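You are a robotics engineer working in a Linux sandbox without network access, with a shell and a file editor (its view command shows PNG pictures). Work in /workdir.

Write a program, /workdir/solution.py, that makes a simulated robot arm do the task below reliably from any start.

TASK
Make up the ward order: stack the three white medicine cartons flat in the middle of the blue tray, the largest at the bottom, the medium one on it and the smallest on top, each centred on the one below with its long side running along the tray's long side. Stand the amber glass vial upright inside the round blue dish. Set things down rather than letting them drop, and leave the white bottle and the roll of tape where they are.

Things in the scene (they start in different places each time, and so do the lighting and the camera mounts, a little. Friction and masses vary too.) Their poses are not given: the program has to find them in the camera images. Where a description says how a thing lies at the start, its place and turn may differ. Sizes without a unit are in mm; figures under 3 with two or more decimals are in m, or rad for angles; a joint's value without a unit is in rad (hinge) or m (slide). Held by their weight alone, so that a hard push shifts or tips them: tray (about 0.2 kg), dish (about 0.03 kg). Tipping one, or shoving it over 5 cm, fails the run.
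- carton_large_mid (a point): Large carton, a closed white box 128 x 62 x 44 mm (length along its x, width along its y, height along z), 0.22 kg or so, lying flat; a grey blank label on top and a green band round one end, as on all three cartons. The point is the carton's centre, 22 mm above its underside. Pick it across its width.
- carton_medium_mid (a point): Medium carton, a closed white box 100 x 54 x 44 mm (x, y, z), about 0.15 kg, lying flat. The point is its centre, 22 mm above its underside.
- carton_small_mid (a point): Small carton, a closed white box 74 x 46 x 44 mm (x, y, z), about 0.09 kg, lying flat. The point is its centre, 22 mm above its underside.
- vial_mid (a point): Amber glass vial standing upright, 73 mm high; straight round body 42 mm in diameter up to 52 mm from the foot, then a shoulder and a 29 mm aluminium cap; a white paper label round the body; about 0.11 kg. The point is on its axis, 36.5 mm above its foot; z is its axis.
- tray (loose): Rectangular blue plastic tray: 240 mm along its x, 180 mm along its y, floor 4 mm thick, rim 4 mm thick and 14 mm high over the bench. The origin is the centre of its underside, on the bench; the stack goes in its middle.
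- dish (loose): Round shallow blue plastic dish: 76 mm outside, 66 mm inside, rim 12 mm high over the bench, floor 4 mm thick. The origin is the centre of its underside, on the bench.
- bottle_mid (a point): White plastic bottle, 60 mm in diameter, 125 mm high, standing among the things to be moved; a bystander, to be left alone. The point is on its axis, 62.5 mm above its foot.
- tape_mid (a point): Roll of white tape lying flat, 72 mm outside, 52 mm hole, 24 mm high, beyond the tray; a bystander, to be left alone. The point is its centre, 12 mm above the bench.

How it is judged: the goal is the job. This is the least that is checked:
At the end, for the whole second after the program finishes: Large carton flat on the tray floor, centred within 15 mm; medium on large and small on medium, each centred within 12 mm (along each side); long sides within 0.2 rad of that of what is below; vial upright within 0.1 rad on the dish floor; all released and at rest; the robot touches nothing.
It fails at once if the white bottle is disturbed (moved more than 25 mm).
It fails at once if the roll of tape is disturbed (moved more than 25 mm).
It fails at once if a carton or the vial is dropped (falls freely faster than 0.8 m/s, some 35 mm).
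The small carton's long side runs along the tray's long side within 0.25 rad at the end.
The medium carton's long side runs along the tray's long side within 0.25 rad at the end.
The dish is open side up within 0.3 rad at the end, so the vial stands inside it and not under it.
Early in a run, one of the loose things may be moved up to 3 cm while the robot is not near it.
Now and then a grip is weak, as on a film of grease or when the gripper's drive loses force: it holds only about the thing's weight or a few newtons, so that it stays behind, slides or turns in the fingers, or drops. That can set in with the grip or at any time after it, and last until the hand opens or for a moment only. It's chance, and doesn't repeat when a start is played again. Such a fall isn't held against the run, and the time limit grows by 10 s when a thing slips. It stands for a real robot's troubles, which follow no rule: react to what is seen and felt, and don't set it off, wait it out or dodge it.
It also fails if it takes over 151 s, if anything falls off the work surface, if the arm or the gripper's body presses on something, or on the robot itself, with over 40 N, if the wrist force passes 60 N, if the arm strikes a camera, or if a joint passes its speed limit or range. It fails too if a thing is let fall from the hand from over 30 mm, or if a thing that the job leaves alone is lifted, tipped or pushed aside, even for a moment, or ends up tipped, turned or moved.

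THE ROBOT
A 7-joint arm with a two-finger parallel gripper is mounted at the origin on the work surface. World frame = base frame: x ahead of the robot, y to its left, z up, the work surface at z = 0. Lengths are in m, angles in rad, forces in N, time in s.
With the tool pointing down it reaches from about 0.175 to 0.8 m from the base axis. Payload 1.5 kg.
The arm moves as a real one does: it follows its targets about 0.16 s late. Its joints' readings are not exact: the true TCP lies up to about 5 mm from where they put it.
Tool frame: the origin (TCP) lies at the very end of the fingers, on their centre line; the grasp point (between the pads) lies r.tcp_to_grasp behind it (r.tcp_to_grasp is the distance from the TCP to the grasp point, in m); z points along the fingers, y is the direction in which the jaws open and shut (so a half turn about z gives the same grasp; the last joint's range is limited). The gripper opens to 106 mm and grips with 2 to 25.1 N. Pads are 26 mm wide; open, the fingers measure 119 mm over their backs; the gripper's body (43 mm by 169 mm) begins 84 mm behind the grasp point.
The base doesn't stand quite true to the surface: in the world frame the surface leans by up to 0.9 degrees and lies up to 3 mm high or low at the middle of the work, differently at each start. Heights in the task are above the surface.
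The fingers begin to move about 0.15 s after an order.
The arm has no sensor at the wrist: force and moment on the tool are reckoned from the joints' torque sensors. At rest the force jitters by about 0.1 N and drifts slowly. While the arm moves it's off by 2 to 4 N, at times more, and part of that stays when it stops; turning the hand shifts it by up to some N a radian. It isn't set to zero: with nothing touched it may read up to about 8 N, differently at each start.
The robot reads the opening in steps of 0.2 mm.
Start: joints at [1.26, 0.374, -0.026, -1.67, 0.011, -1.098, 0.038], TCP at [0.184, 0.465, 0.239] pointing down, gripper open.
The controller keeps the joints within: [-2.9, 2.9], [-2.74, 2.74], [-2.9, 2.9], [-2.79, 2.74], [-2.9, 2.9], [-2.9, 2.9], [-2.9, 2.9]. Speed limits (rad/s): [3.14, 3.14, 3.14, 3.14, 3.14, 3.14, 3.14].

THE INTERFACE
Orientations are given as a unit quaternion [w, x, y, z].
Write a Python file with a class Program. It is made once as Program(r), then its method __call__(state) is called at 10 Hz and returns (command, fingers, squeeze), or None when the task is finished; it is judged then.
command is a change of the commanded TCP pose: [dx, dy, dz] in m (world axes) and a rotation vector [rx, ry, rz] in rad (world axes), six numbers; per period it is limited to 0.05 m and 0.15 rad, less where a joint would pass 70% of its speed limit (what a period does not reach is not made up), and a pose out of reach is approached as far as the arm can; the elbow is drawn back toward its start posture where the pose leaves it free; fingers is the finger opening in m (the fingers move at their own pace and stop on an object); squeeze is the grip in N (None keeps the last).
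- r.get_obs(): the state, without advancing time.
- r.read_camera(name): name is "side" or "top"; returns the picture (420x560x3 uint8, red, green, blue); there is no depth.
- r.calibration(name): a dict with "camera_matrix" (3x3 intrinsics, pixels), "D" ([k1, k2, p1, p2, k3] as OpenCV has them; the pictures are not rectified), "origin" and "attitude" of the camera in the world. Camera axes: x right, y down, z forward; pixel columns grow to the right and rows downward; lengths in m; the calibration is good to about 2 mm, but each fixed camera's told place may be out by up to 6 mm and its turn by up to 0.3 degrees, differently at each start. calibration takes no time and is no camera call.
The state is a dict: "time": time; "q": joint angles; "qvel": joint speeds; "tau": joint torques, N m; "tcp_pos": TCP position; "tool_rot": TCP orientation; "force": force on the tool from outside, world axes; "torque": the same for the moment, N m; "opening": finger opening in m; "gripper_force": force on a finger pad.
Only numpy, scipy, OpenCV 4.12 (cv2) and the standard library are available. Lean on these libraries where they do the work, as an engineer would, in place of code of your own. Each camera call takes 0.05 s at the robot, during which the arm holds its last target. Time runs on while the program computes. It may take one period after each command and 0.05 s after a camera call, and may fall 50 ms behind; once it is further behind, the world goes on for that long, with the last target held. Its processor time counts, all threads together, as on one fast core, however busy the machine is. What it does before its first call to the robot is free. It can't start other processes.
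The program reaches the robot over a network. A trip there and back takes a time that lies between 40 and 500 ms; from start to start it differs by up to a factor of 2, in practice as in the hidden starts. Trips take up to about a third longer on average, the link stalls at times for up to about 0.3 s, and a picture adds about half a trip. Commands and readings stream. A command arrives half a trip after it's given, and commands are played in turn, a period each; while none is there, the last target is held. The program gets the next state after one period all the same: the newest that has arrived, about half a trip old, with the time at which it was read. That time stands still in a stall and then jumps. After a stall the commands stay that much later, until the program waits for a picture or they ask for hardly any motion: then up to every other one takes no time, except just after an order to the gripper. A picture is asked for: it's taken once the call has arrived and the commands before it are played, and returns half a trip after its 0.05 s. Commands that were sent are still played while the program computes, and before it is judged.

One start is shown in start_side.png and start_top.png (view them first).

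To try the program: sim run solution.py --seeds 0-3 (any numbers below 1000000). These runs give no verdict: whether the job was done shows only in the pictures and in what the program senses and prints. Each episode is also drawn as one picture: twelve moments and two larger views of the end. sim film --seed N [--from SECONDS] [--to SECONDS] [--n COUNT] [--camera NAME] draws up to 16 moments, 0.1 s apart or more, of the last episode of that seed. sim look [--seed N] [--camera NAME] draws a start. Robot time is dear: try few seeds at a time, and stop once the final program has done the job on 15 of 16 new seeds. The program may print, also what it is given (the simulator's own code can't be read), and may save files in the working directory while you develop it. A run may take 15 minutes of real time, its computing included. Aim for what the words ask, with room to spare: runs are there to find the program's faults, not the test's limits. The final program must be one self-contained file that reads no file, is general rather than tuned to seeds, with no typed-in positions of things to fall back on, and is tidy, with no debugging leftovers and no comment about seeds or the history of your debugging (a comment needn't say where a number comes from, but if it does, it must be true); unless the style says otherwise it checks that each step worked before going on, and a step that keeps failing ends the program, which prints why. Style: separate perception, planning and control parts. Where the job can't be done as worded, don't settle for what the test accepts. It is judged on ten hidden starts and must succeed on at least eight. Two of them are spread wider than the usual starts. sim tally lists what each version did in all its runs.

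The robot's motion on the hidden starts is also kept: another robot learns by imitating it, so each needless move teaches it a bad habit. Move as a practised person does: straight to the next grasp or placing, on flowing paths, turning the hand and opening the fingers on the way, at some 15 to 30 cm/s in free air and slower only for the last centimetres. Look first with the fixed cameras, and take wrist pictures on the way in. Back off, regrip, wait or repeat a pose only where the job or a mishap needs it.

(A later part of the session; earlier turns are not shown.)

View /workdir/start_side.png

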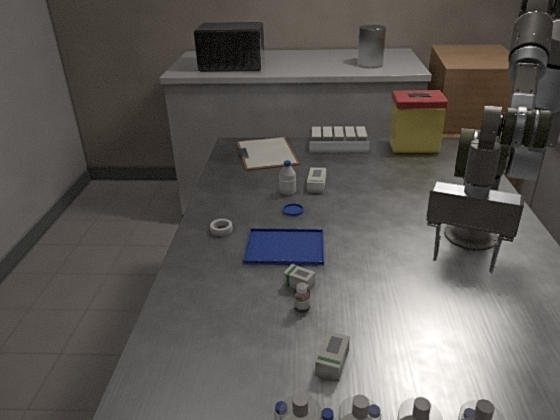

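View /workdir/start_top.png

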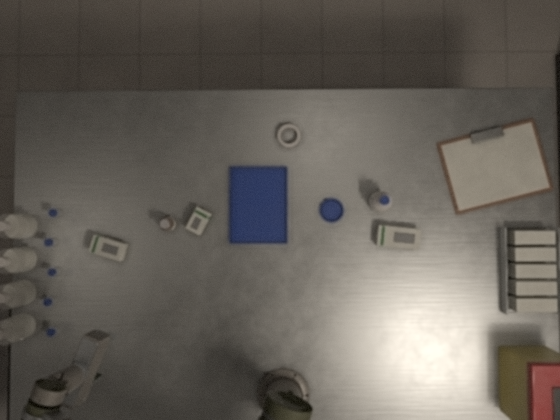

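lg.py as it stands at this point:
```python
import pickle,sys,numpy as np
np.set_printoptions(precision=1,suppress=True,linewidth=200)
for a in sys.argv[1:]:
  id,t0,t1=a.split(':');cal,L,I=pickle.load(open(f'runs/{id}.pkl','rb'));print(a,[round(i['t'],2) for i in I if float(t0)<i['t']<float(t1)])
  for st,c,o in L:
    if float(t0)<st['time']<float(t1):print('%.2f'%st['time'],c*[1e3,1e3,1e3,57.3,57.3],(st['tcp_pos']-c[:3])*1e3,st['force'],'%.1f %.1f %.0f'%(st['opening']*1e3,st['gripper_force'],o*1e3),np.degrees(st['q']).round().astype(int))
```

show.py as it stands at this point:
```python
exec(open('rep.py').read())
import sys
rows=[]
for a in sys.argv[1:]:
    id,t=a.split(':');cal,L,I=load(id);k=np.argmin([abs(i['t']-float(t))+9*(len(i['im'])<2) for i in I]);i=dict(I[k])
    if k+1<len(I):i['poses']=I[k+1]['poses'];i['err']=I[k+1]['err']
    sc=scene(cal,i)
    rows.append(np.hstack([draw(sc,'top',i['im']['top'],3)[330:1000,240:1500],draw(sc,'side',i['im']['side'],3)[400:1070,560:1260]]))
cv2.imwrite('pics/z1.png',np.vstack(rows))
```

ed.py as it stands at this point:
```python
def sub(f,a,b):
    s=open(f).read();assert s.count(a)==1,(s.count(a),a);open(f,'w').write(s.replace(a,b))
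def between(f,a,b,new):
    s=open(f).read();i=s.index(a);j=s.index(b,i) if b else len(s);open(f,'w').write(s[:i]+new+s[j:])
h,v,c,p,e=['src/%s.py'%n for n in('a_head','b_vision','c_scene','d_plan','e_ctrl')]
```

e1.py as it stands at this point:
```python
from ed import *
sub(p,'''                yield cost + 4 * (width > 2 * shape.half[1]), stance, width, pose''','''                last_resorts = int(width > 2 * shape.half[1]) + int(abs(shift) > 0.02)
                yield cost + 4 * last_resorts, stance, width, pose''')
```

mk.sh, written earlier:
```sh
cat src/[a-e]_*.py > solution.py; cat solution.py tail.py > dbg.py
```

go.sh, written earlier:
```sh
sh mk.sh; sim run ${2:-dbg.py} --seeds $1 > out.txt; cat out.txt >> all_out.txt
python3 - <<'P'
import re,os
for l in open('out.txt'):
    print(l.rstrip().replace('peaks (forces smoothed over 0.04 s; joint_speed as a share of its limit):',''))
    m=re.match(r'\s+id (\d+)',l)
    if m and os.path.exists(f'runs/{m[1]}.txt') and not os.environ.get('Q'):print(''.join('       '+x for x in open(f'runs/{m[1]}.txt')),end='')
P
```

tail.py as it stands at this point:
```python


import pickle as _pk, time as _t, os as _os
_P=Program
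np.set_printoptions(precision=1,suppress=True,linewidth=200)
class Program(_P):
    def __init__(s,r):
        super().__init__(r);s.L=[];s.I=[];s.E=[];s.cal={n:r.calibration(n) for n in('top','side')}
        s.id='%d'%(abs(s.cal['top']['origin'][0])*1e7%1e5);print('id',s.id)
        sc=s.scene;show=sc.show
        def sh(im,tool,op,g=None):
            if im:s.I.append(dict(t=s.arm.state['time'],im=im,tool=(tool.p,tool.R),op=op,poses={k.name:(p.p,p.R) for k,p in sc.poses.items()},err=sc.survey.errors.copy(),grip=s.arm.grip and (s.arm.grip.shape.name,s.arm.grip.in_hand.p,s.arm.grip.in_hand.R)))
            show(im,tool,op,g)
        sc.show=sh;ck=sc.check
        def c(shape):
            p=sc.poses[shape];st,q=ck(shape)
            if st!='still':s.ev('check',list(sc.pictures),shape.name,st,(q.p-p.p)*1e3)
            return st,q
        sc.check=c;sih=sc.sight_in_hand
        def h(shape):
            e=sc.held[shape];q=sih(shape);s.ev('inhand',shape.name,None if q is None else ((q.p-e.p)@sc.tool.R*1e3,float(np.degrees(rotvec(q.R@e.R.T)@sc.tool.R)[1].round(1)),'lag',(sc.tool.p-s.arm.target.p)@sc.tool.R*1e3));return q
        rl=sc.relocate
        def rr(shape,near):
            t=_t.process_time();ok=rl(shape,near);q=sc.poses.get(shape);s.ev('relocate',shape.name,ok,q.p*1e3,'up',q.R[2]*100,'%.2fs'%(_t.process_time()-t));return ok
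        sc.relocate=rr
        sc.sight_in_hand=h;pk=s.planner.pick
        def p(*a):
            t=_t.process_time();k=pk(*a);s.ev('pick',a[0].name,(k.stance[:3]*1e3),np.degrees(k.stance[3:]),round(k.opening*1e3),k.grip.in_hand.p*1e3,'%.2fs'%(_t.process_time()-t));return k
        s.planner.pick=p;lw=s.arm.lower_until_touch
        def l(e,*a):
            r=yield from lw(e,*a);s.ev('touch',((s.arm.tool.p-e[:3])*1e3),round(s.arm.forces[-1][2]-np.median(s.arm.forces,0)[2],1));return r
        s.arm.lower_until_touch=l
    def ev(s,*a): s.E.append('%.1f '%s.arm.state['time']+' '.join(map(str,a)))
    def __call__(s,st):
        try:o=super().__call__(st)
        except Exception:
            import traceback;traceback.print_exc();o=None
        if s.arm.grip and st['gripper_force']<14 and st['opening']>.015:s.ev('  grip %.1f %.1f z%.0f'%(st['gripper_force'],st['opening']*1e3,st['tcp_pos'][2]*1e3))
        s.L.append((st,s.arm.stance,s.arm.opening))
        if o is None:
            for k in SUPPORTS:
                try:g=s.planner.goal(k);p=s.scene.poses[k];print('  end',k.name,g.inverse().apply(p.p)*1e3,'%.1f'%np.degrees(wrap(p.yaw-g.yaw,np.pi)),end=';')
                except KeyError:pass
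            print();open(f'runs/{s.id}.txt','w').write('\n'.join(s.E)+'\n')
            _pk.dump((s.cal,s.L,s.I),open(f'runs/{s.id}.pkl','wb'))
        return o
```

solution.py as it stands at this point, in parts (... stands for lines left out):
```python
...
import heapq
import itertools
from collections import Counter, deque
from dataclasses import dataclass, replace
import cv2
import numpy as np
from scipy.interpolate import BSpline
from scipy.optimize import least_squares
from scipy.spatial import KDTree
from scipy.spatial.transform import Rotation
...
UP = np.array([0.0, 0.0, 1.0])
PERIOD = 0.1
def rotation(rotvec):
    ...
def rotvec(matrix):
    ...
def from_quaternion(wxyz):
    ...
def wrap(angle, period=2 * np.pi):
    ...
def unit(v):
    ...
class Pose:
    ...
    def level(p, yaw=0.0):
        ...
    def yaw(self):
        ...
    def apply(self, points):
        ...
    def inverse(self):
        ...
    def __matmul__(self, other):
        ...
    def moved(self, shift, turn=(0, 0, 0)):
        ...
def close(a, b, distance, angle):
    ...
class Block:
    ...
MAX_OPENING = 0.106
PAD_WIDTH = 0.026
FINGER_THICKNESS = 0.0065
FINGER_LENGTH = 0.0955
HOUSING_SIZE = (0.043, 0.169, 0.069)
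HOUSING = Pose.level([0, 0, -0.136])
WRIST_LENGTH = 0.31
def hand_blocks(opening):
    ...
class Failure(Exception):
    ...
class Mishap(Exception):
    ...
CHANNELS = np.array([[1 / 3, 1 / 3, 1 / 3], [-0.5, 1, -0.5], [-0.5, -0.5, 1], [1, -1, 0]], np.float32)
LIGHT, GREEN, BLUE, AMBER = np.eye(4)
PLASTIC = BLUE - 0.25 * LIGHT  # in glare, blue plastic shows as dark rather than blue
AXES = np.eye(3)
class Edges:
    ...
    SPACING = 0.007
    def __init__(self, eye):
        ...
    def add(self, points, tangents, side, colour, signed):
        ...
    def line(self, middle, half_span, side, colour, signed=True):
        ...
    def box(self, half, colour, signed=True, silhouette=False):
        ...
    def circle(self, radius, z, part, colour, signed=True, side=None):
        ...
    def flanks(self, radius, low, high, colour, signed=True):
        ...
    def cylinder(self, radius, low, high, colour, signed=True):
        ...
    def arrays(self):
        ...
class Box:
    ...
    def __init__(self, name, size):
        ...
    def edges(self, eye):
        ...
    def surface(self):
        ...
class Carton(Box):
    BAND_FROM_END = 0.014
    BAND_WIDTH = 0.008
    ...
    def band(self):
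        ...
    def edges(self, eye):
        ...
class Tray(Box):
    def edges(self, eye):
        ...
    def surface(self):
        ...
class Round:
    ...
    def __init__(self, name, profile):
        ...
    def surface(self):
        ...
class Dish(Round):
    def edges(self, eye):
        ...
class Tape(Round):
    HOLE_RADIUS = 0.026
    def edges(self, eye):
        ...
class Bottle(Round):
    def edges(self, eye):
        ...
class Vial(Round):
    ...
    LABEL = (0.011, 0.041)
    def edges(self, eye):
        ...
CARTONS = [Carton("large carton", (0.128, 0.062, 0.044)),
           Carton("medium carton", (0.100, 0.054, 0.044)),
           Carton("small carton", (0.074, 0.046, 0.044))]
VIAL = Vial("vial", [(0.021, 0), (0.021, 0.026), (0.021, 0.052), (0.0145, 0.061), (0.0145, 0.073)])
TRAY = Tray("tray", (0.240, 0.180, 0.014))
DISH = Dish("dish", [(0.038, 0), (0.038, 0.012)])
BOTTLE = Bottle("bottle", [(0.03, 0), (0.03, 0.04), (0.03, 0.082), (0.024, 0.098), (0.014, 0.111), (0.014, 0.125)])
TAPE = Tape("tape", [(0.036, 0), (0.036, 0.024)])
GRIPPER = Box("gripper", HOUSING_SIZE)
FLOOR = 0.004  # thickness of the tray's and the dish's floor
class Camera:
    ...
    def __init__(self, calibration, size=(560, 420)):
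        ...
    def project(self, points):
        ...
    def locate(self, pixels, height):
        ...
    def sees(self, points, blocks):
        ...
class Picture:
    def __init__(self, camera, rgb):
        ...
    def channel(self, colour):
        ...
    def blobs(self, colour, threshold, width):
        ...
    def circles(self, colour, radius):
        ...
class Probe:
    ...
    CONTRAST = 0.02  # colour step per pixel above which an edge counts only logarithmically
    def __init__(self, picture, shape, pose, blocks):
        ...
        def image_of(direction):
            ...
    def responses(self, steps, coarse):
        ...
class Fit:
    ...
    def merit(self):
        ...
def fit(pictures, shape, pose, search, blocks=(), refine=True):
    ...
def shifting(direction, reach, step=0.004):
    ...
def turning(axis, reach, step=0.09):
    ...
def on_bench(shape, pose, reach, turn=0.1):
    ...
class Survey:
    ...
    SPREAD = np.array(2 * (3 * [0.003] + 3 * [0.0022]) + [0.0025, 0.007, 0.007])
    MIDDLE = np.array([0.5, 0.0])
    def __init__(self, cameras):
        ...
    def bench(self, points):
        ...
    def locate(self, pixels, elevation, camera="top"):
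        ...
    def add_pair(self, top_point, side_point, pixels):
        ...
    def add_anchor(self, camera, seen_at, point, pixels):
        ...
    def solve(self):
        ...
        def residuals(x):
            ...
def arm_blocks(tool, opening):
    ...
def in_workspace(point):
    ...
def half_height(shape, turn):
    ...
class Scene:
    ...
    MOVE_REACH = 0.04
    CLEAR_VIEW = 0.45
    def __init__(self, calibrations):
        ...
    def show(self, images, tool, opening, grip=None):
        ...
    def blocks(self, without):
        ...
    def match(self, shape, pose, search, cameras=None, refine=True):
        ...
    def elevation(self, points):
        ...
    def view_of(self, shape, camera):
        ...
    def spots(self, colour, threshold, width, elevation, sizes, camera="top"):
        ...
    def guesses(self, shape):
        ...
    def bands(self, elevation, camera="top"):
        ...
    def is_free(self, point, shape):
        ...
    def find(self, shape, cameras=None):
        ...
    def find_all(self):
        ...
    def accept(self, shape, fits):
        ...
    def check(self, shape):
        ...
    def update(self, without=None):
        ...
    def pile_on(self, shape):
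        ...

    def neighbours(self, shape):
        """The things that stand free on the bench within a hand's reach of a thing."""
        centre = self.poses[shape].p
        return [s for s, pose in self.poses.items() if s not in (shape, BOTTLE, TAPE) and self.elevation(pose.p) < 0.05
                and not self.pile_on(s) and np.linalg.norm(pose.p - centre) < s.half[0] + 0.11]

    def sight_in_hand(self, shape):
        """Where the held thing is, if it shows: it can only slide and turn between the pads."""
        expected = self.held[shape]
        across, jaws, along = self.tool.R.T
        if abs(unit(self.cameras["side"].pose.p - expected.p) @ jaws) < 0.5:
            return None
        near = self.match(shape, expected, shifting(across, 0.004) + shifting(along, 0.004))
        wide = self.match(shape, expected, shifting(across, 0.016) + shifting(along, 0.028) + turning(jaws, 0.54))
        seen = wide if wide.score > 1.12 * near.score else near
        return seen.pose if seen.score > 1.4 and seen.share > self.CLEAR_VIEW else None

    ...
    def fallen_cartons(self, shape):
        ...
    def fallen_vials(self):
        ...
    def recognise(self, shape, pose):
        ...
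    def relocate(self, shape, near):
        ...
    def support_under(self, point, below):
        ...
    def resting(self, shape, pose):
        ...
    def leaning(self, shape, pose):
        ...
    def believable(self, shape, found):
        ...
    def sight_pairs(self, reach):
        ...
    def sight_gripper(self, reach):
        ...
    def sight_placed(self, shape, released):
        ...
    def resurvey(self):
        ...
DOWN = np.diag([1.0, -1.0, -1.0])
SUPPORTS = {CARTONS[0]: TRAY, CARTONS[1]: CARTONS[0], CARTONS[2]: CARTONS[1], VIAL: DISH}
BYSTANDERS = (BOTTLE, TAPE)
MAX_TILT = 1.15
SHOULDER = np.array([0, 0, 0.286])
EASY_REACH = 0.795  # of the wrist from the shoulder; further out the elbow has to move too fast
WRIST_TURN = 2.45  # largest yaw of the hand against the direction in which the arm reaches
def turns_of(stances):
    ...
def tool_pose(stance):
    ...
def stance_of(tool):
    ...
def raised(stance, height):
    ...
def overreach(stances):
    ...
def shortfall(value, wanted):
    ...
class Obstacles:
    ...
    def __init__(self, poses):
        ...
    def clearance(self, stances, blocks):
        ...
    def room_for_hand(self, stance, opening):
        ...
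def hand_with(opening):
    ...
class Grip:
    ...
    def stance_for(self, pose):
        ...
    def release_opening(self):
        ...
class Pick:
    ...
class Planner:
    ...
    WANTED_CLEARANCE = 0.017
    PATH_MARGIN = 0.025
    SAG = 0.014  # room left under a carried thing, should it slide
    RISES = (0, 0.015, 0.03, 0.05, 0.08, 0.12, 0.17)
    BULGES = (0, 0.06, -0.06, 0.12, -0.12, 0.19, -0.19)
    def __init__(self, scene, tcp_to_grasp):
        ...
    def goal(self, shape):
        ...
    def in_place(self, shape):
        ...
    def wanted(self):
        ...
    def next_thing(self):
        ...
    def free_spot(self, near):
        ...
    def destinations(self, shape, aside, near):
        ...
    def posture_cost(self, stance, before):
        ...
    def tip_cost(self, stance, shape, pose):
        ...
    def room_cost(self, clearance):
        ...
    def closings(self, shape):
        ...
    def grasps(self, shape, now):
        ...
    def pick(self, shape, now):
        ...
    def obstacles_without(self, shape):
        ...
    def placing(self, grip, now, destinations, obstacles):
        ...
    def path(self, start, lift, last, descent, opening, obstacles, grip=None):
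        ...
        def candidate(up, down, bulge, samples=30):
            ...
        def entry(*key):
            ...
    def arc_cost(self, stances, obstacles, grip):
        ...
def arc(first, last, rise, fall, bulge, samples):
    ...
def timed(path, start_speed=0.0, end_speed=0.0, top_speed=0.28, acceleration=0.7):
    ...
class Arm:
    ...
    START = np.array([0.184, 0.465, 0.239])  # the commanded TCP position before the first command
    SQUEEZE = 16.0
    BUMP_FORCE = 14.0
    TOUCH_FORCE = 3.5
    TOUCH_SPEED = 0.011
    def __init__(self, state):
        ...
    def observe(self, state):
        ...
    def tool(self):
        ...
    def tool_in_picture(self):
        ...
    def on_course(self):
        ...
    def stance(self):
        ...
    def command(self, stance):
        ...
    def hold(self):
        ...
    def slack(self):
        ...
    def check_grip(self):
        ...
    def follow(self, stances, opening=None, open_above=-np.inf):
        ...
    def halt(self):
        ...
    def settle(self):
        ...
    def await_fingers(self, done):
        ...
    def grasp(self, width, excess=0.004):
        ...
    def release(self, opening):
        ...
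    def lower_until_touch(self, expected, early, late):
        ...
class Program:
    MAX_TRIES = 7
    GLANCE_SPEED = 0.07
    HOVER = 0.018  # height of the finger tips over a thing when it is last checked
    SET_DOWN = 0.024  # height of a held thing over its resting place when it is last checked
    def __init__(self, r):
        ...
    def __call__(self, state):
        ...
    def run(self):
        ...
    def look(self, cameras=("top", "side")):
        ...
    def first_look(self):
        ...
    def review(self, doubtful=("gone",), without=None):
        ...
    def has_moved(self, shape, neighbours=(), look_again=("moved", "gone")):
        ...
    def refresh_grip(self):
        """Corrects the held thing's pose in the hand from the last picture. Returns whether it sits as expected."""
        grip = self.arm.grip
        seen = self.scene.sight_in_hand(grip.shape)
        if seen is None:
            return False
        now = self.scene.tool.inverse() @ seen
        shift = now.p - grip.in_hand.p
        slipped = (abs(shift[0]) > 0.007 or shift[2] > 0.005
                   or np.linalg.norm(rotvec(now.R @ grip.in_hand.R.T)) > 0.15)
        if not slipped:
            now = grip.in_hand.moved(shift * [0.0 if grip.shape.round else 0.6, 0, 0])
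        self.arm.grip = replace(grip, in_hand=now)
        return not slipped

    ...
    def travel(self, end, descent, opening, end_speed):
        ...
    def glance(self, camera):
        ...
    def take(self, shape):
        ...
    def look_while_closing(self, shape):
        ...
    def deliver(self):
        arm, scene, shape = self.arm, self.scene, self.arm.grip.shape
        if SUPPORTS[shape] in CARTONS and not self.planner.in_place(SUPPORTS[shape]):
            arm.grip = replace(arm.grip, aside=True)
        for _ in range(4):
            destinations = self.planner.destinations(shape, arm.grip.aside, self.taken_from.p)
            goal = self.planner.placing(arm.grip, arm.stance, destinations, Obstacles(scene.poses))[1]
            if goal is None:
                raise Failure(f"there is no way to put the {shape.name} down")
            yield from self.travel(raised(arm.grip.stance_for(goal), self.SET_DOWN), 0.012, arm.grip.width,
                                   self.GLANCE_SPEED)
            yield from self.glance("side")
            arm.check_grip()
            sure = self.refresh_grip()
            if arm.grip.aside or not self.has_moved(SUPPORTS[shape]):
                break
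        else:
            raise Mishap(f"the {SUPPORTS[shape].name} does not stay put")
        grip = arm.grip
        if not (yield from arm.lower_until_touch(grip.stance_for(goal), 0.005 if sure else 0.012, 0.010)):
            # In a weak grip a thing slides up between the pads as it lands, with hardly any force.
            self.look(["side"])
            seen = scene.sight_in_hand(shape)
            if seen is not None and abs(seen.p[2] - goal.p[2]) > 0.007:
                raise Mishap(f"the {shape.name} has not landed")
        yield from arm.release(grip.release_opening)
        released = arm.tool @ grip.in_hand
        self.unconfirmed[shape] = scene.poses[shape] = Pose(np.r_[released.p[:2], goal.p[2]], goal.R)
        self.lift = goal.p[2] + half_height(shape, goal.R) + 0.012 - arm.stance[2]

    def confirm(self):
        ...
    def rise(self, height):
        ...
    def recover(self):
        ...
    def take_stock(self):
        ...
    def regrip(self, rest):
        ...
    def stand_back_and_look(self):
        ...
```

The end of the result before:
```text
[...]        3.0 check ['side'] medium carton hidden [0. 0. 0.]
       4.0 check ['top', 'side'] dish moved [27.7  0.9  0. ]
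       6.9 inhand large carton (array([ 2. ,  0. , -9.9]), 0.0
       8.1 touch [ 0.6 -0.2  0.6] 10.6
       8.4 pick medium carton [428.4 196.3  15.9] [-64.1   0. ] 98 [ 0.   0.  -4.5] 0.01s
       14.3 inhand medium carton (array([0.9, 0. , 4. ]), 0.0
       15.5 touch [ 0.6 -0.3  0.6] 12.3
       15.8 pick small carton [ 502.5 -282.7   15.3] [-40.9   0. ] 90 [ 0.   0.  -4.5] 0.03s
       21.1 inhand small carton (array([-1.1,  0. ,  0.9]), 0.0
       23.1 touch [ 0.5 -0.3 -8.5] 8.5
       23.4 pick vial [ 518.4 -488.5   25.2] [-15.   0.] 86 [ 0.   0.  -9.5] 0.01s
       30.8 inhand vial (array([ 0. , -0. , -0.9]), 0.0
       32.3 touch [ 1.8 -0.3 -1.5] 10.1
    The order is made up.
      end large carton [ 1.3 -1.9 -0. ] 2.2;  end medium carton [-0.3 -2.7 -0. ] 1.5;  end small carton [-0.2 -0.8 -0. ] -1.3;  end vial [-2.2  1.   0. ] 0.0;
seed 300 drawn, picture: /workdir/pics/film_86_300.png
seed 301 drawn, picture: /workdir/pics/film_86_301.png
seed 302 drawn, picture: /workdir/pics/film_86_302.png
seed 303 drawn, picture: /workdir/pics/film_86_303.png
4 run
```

```bash
cd /workdir && python3 lg.py 5415:20.8:23.8; grep '  grip' runs/5415.txt; python3 show.py 34116:45
```

View /workdir/pics/film_86_301.png

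```text
5415:20.8:23.8 [21.14]
20.88 [469.2 -71.9 131.   -8.6  -0. ] [12.7 -7.8 33.8] [-8.9  1.2  1.4] 45.9 16.0 0 [  -8   24    2 -104   -1  -51    5]
20.98 [469.4 -72.  126.2  -8.6  -0. ] [ 5.9 -2.5 31.6] [-8.9  1.8  0.8] 45.9 16.0 0 [  -8   24    2 -106   -1  -50    4]
21.24 [469.6 -72.  120.7  -8.6  -0. ] [ 0.  -0.1 12.5] [-8.3  1.2 -0.1] 45.9 16.0 0 [  -7   26    2 -108   -1  -46    4]
21.33 [469.7 -72.  116.5  -8.6  -0. ] [ 1.  -0.4 14.4] [-8.1  1.5  0.9] 45.9 16.0 0 [  -7   26    1 -108   -1  -46    4]
21.44 [469.8 -72.  113.6  -8.6  -0. ] [ 0.6 -0.3 12.4] [-8.9  1.6  1. ] 45.9 16.0 0 [  -7   27    1 -108   -1  -45    4]
21.48 [469.9 -72.  112.   -8.6  -0. ] [ 0.5 -0.3 11.8] [-8.4  1.5  1.2] 45.9 16.0 0 [  -7   27    1 -109   -1  -45    3]
21.62 [469.9 -72.  110.9  -8.6  -0. ] [ 0.3 -0.3  6.3] [-7.9  0.8  1.7] 45.9 16.0 0 [  -7   27    1 -109   -1  -44    3]
21.74 [469.9 -72.  109.8  -8.6  -0. ] [ 0.4 -0.3  3.8] [-7.8  1.3  0.9] 45.9 16.0 0 [  -6   28    1 -109   -1  -43    3]
21.83 [469.9 -72.  108.7  -8.6  -0. ] [ 0.5 -0.3  3.3] [-7.4  1.1  0.3] 45.9 16.0 0 [  -6   28    1 -109    0  -43    3]
21.93 [469.9 -72.  107.6  -8.6  -0. ] [ 0.6 -0.3  3.1] [-8.2  1.2  0.5] 45.9 16.0 0 [  -6   28    1 -109    0  -43    3]
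22.03 [469.9 -72.  106.5  -8.6  -0. ] [ 0.6 -0.3  3.1] [-7.9  1.2  0.6] 45.9 16.0 0 [  -6   28    0 -109    0  -43    3]
22.14 [469.9 -72.  105.4  -8.6  -0. ] [ 0.5 -0.3  2.9] [-8.1  0.3  1. ] 45.9 16.0 0 [  -6   29    0 -109    0  -43    3]
22.24 [469.9 -72.  104.3  -8.6  -0. ] [ 0.5 -0.3  2.9] [-8.2  0.2  1.5] 45.9 16.0 0 [  -6   29    0 -109    0  -42    3]
22.34 [469.9 -72.  103.2  -8.6  -0. ] [ 0.6 -0.2  3.1] [-8.7  0.2  3.6] 45.9 16.0 0 [  -6   29    0 -109    0  -42    3]
22.44 [469.9 -72.  102.1  -8.6  -0. ] [ 1.  -0.3  3.3] [-8.5  0.2  4.1] 45.9 16.0 0 [  -6   29    0 -109    0  -42    3]
22.53 [469.9 -72.  101.   -8.6  -0. ] [ 1.1 -0.3  3.4] [-8.7 -0.   4.2] 45.9 16.0 0 [  -6   29    0 -109    0  -42    3]
22.64 [469.9 -72.   99.9  -8.6  -0. ] [ 0.9 -0.3  3.2] [-8.4 -0.2  3.9] 45.9 16.0 0 [  -6   29    0 -109    0  -42    2]
22.73 [469.9 -72.   98.8  -8.6  -0. ] [ 0.7 -0.3  3.2] [-8.2 -0.3  4.3] 45.9 16.0 0 [  -6   29    0 -109    0  -42    2]
22.83 [469.9 -72.   97.7  -8.6  -0. ] [ 0.6 -0.2  3.1] [-8.5  0.4  4.2] 45.9 16.0 0 [  -5   29   -1 -109    0  -42    2]
22.94 [469.9 -72.   96.6  -8.6  -0. ] [ 0.5 -0.2  3. ] [-9.1  0.3  4.2] 45.9 16.0 0 [  -5   30   -1 -109    1  -41    2]
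23.04 [469.9 -72.   99.   -8.6  -0. ] [ 0.5 -0.3 -0.5] [-9.8  0.8  7.8] 45.9 16.0 0 [  -5   30   -1 -109    1  -41    2]
23.13 [469.9 -72.   99.   -8.6  -0. ] [ 0.5 -0.3 -0.5] [-11.5   1.9  12.7] 45.9 16.0 72 [  -5   30   -1 -109    1  -41    2]
23.24 [469.9 -72.   99.   -8.6  -0. ] [ 0.5 -0.3 -0.6] [-11.3   2.2  13.8] 45.9 16.0 72 [  -5   30   -1 -109    1  -41    2]
23.34 [469.9 -72.   99.   -8.6  -0. ] [ 0.5 -0.3 -0.5] [-10.4   1.7  12.5] 45.9 16.0 72 [  -5   30   -1 -109    1  -41    2]
23.43 [469.9 -72.  102.8  -8.6  -0. ] [-1.2  0.  -5.9] [-8.7  0.6  1.3] 53.5 0.0 72 [  -5   30   -1 -109    1  -41    2]
23.54 [469.9 -72.  112.4  -8.6  -0. ] [ -0.3  -0.3 -14.6] [-8.7  0.7  1.9] 69.7 0.0 72 [  -5   30   -1 -109    1  -41    2]
23.63 [469.9 -72.  129.1  -8.6  -0. ] [ -1.2  -0.1 -31.2] [-8.7  0.4  1.8] 71.6 0.0 72 [  -5   30   -1 -109    1  -41    2]
23.73 [469.9 -72.1 147.   -8.6  -0. ] [ -0.8  -0.1 -45.3] [-8.4  1.   1.4] 72.0 0.0 86 [  -5   30   -1 -109    1  -42    2]
18.9   grip 0.0 89.9 z18
```

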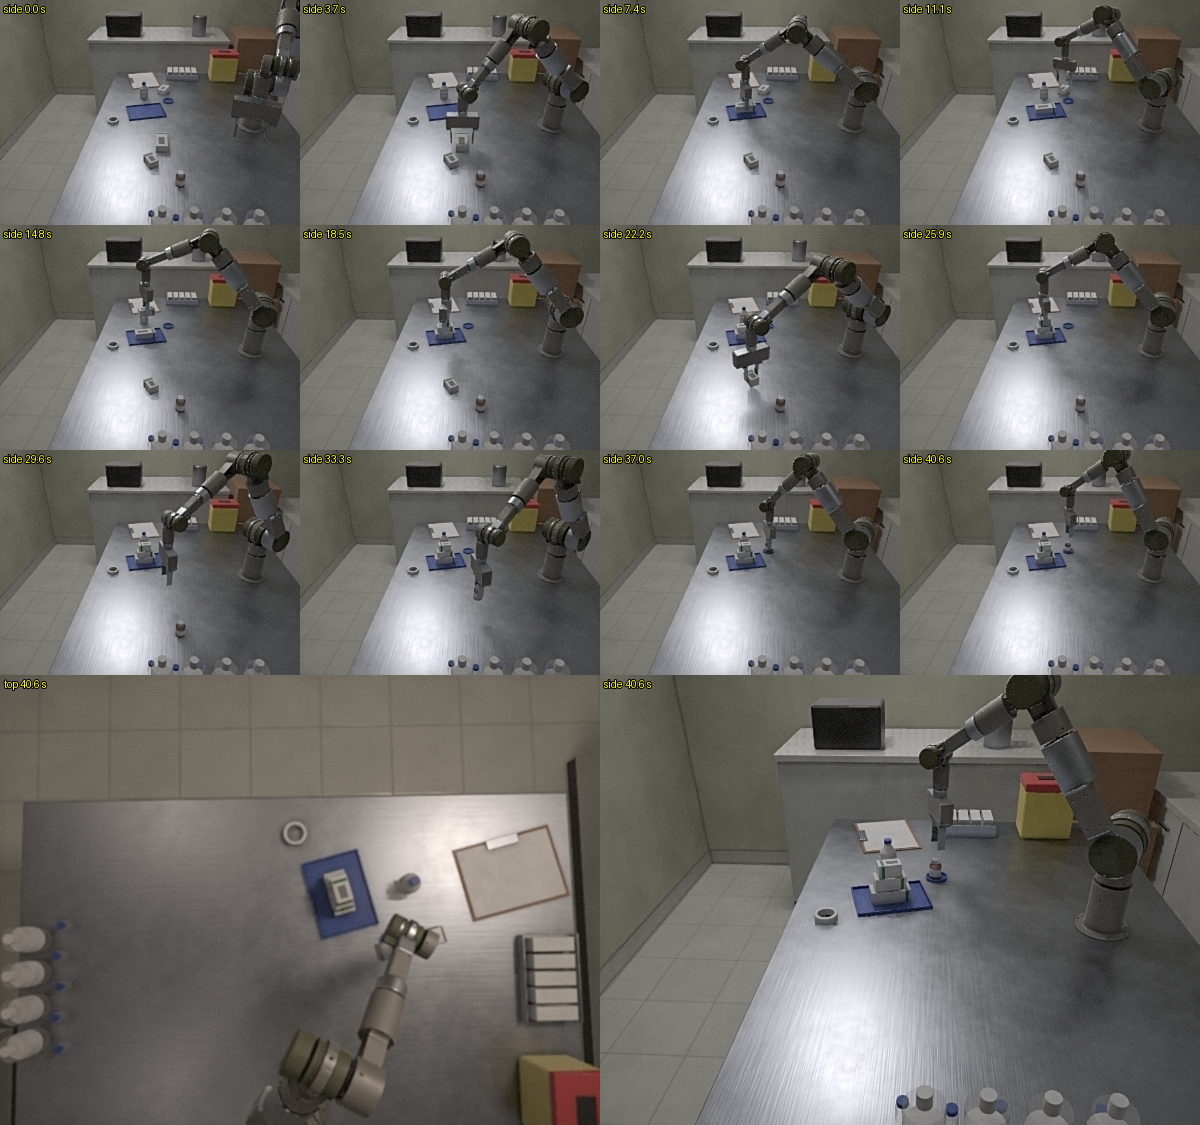

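```bash
cd /workdir && cat > e1.py <<'E'
from ed import *
sub(c,'''    def sight_in_hand(self, shape):
        """Where the held thing is, if it shows: it can only slide and turn between the pads."""
        expected = self.held[shape]
''','''    def sight_in_hand(self, shape, expected):
        """Where the held thing is, if it shows: it can only slide and turn between the pads."""
''')
sub(e,"self.scene.sight_in_hand(grip.shape)","self.scene.sight_in_hand(grip.shape, self.scene.held[grip.shape])")
sub(e,"seen = scene.sight_in_hand(shape)","seen = scene.sight_in_hand(shape, goal)")
sub(e,"abs(seen.p[2] - goal.p[2]) > 0.007","abs(seen.p[2] - goal.p[2]) > 0.008")
sub('tail.py',"def h(shape):\n            e=sc.held[shape];q=sih(shape)","def h(shape,e):\n            q=sih(shape,e)")
E
python3 e1.py; sh mk.sh; python3 -m pyflakes solution.py; awk 'length>120' solution.py
cat > ends.py <<'E'
import sys,re,cv2,numpy as np
T=[]
for s,f in re.findall(r'seed (\d+) drawn, picture: (\S+)',open('out.txt').read()):
    im=cv2.imread(f)[675:]
    a=cv2.resize(im[110:330,170:470],None,fx=1.6,fy=1.6,interpolation=cv2.INTER_CUBIC);b=cv2.resize(im[130:290,780:1000],(484,352),interpolation=cv2.INTER_CUBIC)
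    t=np.hstack([a,b]);cv2.putText(t,s,(5,25),0,.9,(0,255,255),2);T.append(t)
if len(T)%2:T.append(0*T[0])
cv2.imwrite('pics/ends.png',np.vstack([np.hstack(T[i:i+2]) for i in range(0,len(T),2)]))
E
md5sum solution.py; Q=1 sh go.sh 400-403 solution.py; python3 ends.py
```

View /workdir/pics/ends.png

```text
1e9d41ea4b9e634184673930f7ca28a9  solution.py
seed 400: ran (35.83 s, 0.68 s of it while the program computed)
   {'wrist_N': 14.68, 'joint_speed': 0.39}
  printed:
    The order is made up.
seed 401: ran (37.64 s, 0.78 s of it while the program computed)
   {'wrist_N': 10.17, 'joint_speed': 0.32}
  printed:
    The order is made up.
seed 402: ran (37.1 s, 0.79 s of it while the program computed)
   {'wrist_N': 10.6, 'joint_speed': 0.35}
  printed:
    The order is made up.
seed 403: ran (36.53 s, 0.96 s of it while the program computed)
   {'wrist_N': 13.73, 'joint_speed': 0.37}
  printed:
    The order is made up.
seed 400 drawn, picture: /workdir/pics/film_90_400.png
seed 401 drawn, picture: /workdir/pics/film_90_401.png
seed 402 drawn, picture: /workdir/pics/film_90_402.png
seed 403 drawn, picture: /workdir/pics/film_90_403.png
4 run
```

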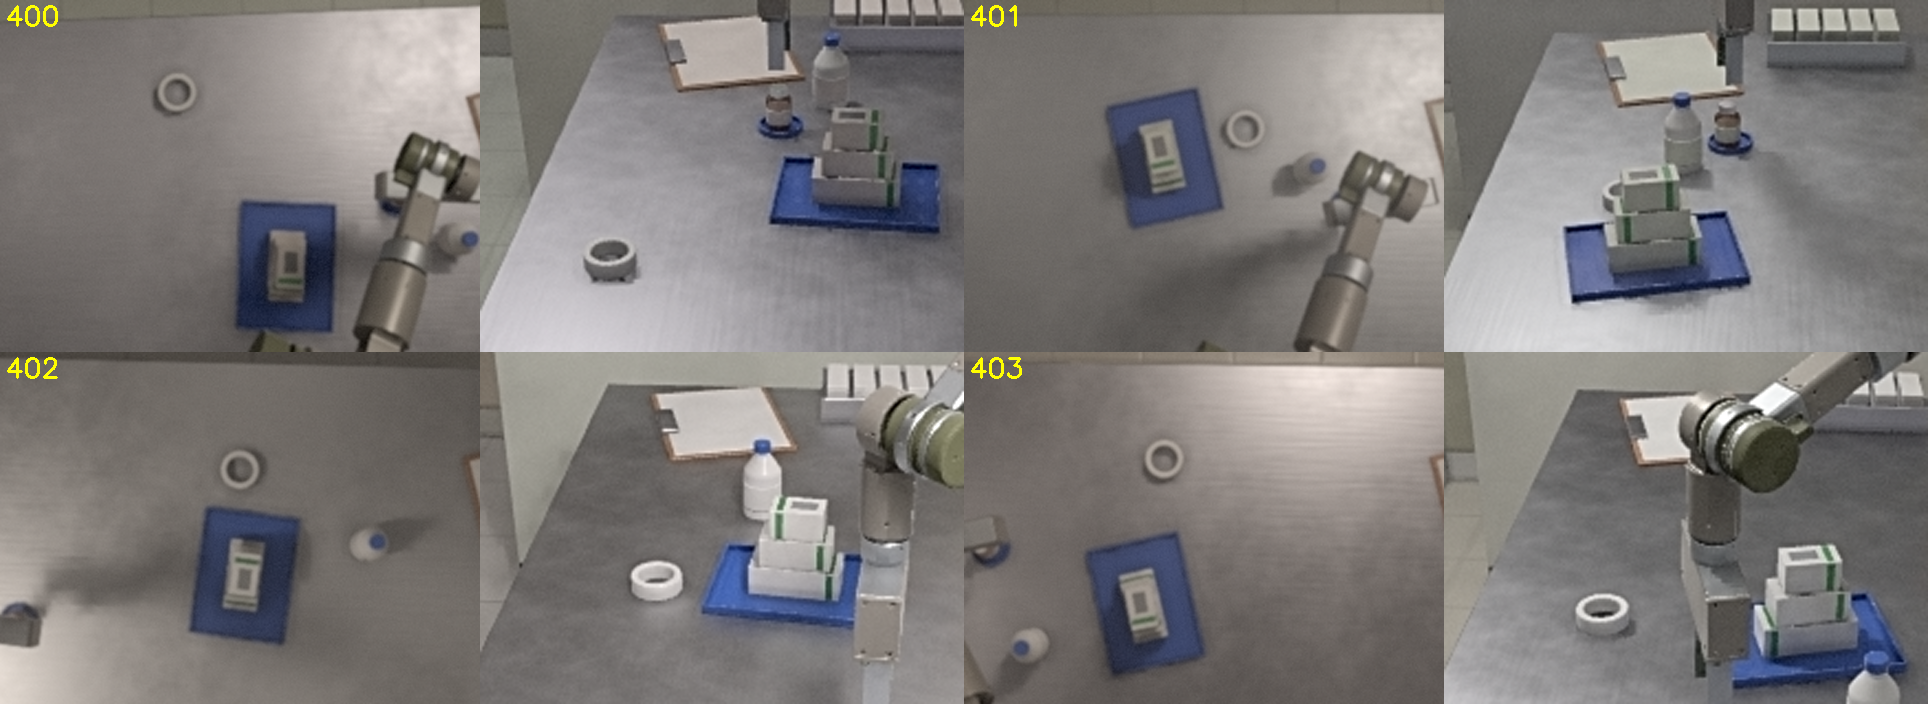

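```bash
cd /workdir && cat > ends.py <<'E'
import sys,glob,cv2,numpy as np
T=[]
for s in sys.argv[1:]:
    f=max(glob.glob(f'pics/film_*_{s}.png'),key=lambda f:int(f.split('_')[1]))
    im=cv2.imread(f)[675:]
    a=cv2.resize(im[100:350,110:490],(532,350),interpolation=cv2.INTER_CUBIC);b=cv2.resize(im[130:360,760:1040],(426,350),interpolation=cv2.INTER_CUBIC)
    t=np.hstack([a,b]);cv2.putText(t,s,(5,25),0,.9,(0,255,255),2);T.append(t)
if len(T)%2:T.append(0*T[0])
cv2.imwrite('pics/ends.png',np.vstack([np.hstack(T[i:i+2]) for i in range(0,len(T),2)]))
E
Q=1 sh go.sh 404-407 solution.py; python3 ends.py 402 403 404 405 406 407
```

View /workdir/pics/ends.png

```text
seed 404: ran (38.53 s, 0.87 s of it while the program computed)
   {'wrist_N': 13.12, 'joint_speed': 0.35}
  printed:
    The order is made up.
seed 405: ran (38.48 s, 0.84 s of it while the program computed)
   {'wrist_N': 13.91, 'joint_speed': 0.38}
  printed:
    At 14.6 s the grip on the medium carton went slack.
    At 24.2 s the grip on the small carton went slack.
    The order is made up.
seed 406: ran (34.39 s, 0.9 s of it while the program computed)
   {'wrist_N': 14.49, 'joint_speed': 0.34}
  printed:
    The order is made up.
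seed 407: ran (35.78 s, 0.52 s of it while the program computed)
   {'wrist_N': 15.32, 'joint_speed': 0.37}
  printed:
    The order is made up.
seed 404 drawn, picture: /workdir/pics/film_94_404.png
seed 405 drawn, picture: /workdir/pics/film_94_405.png
seed 406 drawn, picture: /workdir/pics/film_94_406.png
seed 407 drawn, picture: /workdir/pics/film_94_407.png
4 run
```

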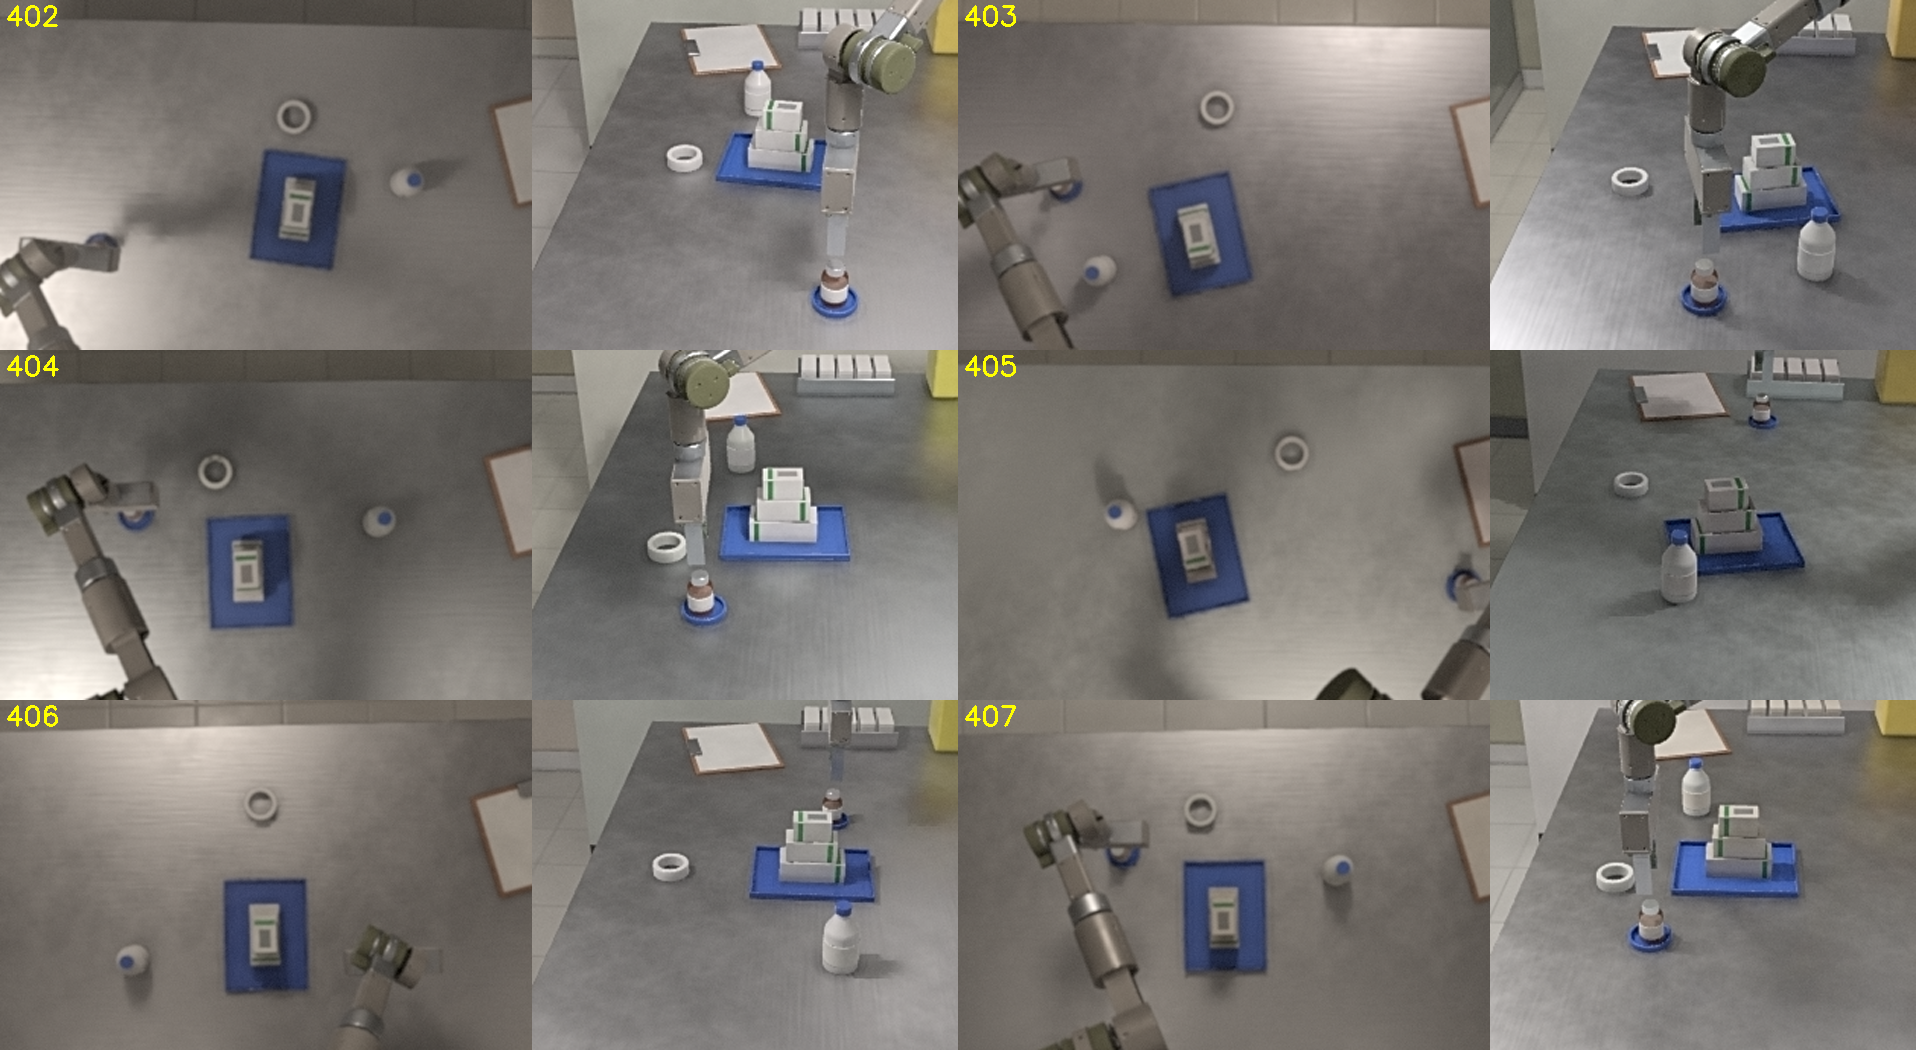

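```bash
cd /workdir && Q=1 sh go.sh 408-411 solution.py | grep -v drawn; Q=1 sh go.sh 412-415 solution.py | grep -v drawn; python3 ends.py 408 409 410 411 412 413 414 415; md5sum solution.py; sim tally | tail -3
```

View /workdir/pics/ends.png

```text
seed 408: ran (36.48 s, 1.03 s of it while the program computed)
   {'wrist_N': 13.98, 'joint_speed': 0.36}
  printed:
    The order is made up.
seed 409: ran (37.55 s, 1.13 s of it while the program computed)
   {'wrist_N': 23.0, 'joint_speed': 0.19}
  printed:
    The order is made up.
seed 410: ran (40.65 s, 0.98 s of it while the program computed)
   {'wrist_N': 11.43, 'joint_speed': 0.36}
  printed:
    The order is made up.
seed 411: ran (39.03 s, 1.08 s of it while the program computed)
   {'wrist_N': 12.87, 'joint_speed': 0.28}
  printed:
    The order is made up.
4 run
seed 412: ran (37.11 s, 0.56 s of it while the program computed)
   {'wrist_N': 14.27, 'joint_speed': 0.26}
  printed:
    The order is made up.
seed 413: ran (37.83 s, 0.67 s of it while the program computed)
   {'wrist_N': 15.22, 'joint_speed': 0.37}
  printed:
    The order is made up.
seed 414: ran (42.07 s, 1.3 s of it while the program computed)
   {'wrist_N': 27.85, 'joint_speed': 0.34}
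  printed:
    At 5.5 s the grip on the large carton went slack.
    The order is made up.
seed 415: ran (37.83 s, 0.53 s of it while the program computed)
   {'wrist_N': 18.62, 'joint_speed': 0.36}
  printed:
    The order is made up.
4 run
1e9d41ea4b9e634184673930f7ca28a9  solution.py
version 10, dbgdrop.py: 4 runs, on seeds 200,202,204-205; peak wrist force 27 N, highest fall 81 mm, largest shift of a thing to be left alone 0 mm
version 11, dbg.py: 4 runs, on seeds 300-303; peak wrist force 15 N, highest fall 0 mm, largest shift of a thing to be left alone 0 mm
version 12, solution.py as it stands: 16 runs, on seeds 400-415; peak wrist force 28 N, highest fall 0 mm, largest shift of a thing to be left alone 0 mm
```

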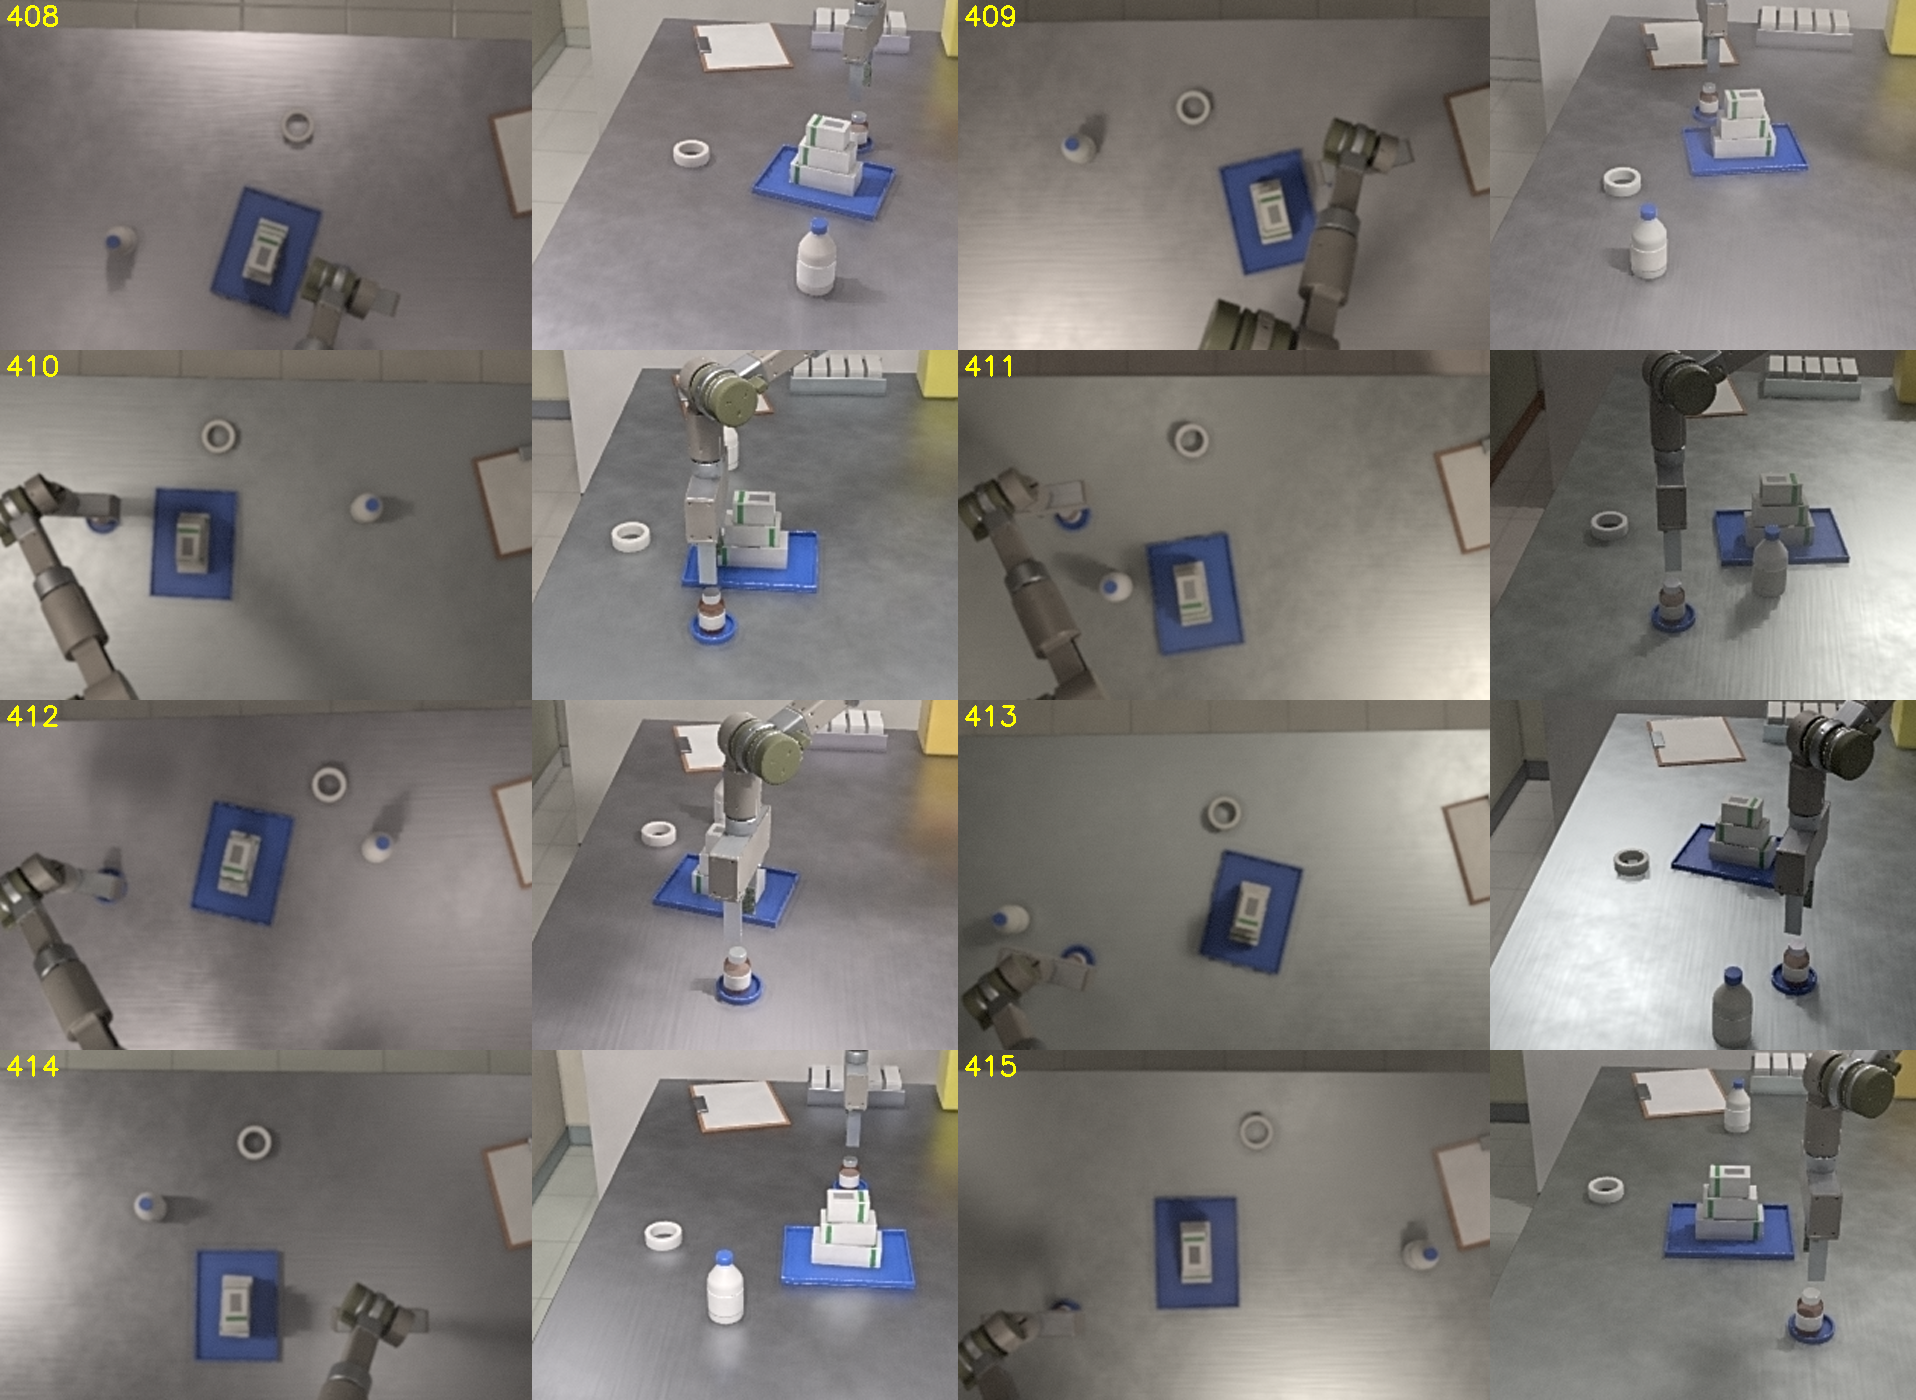

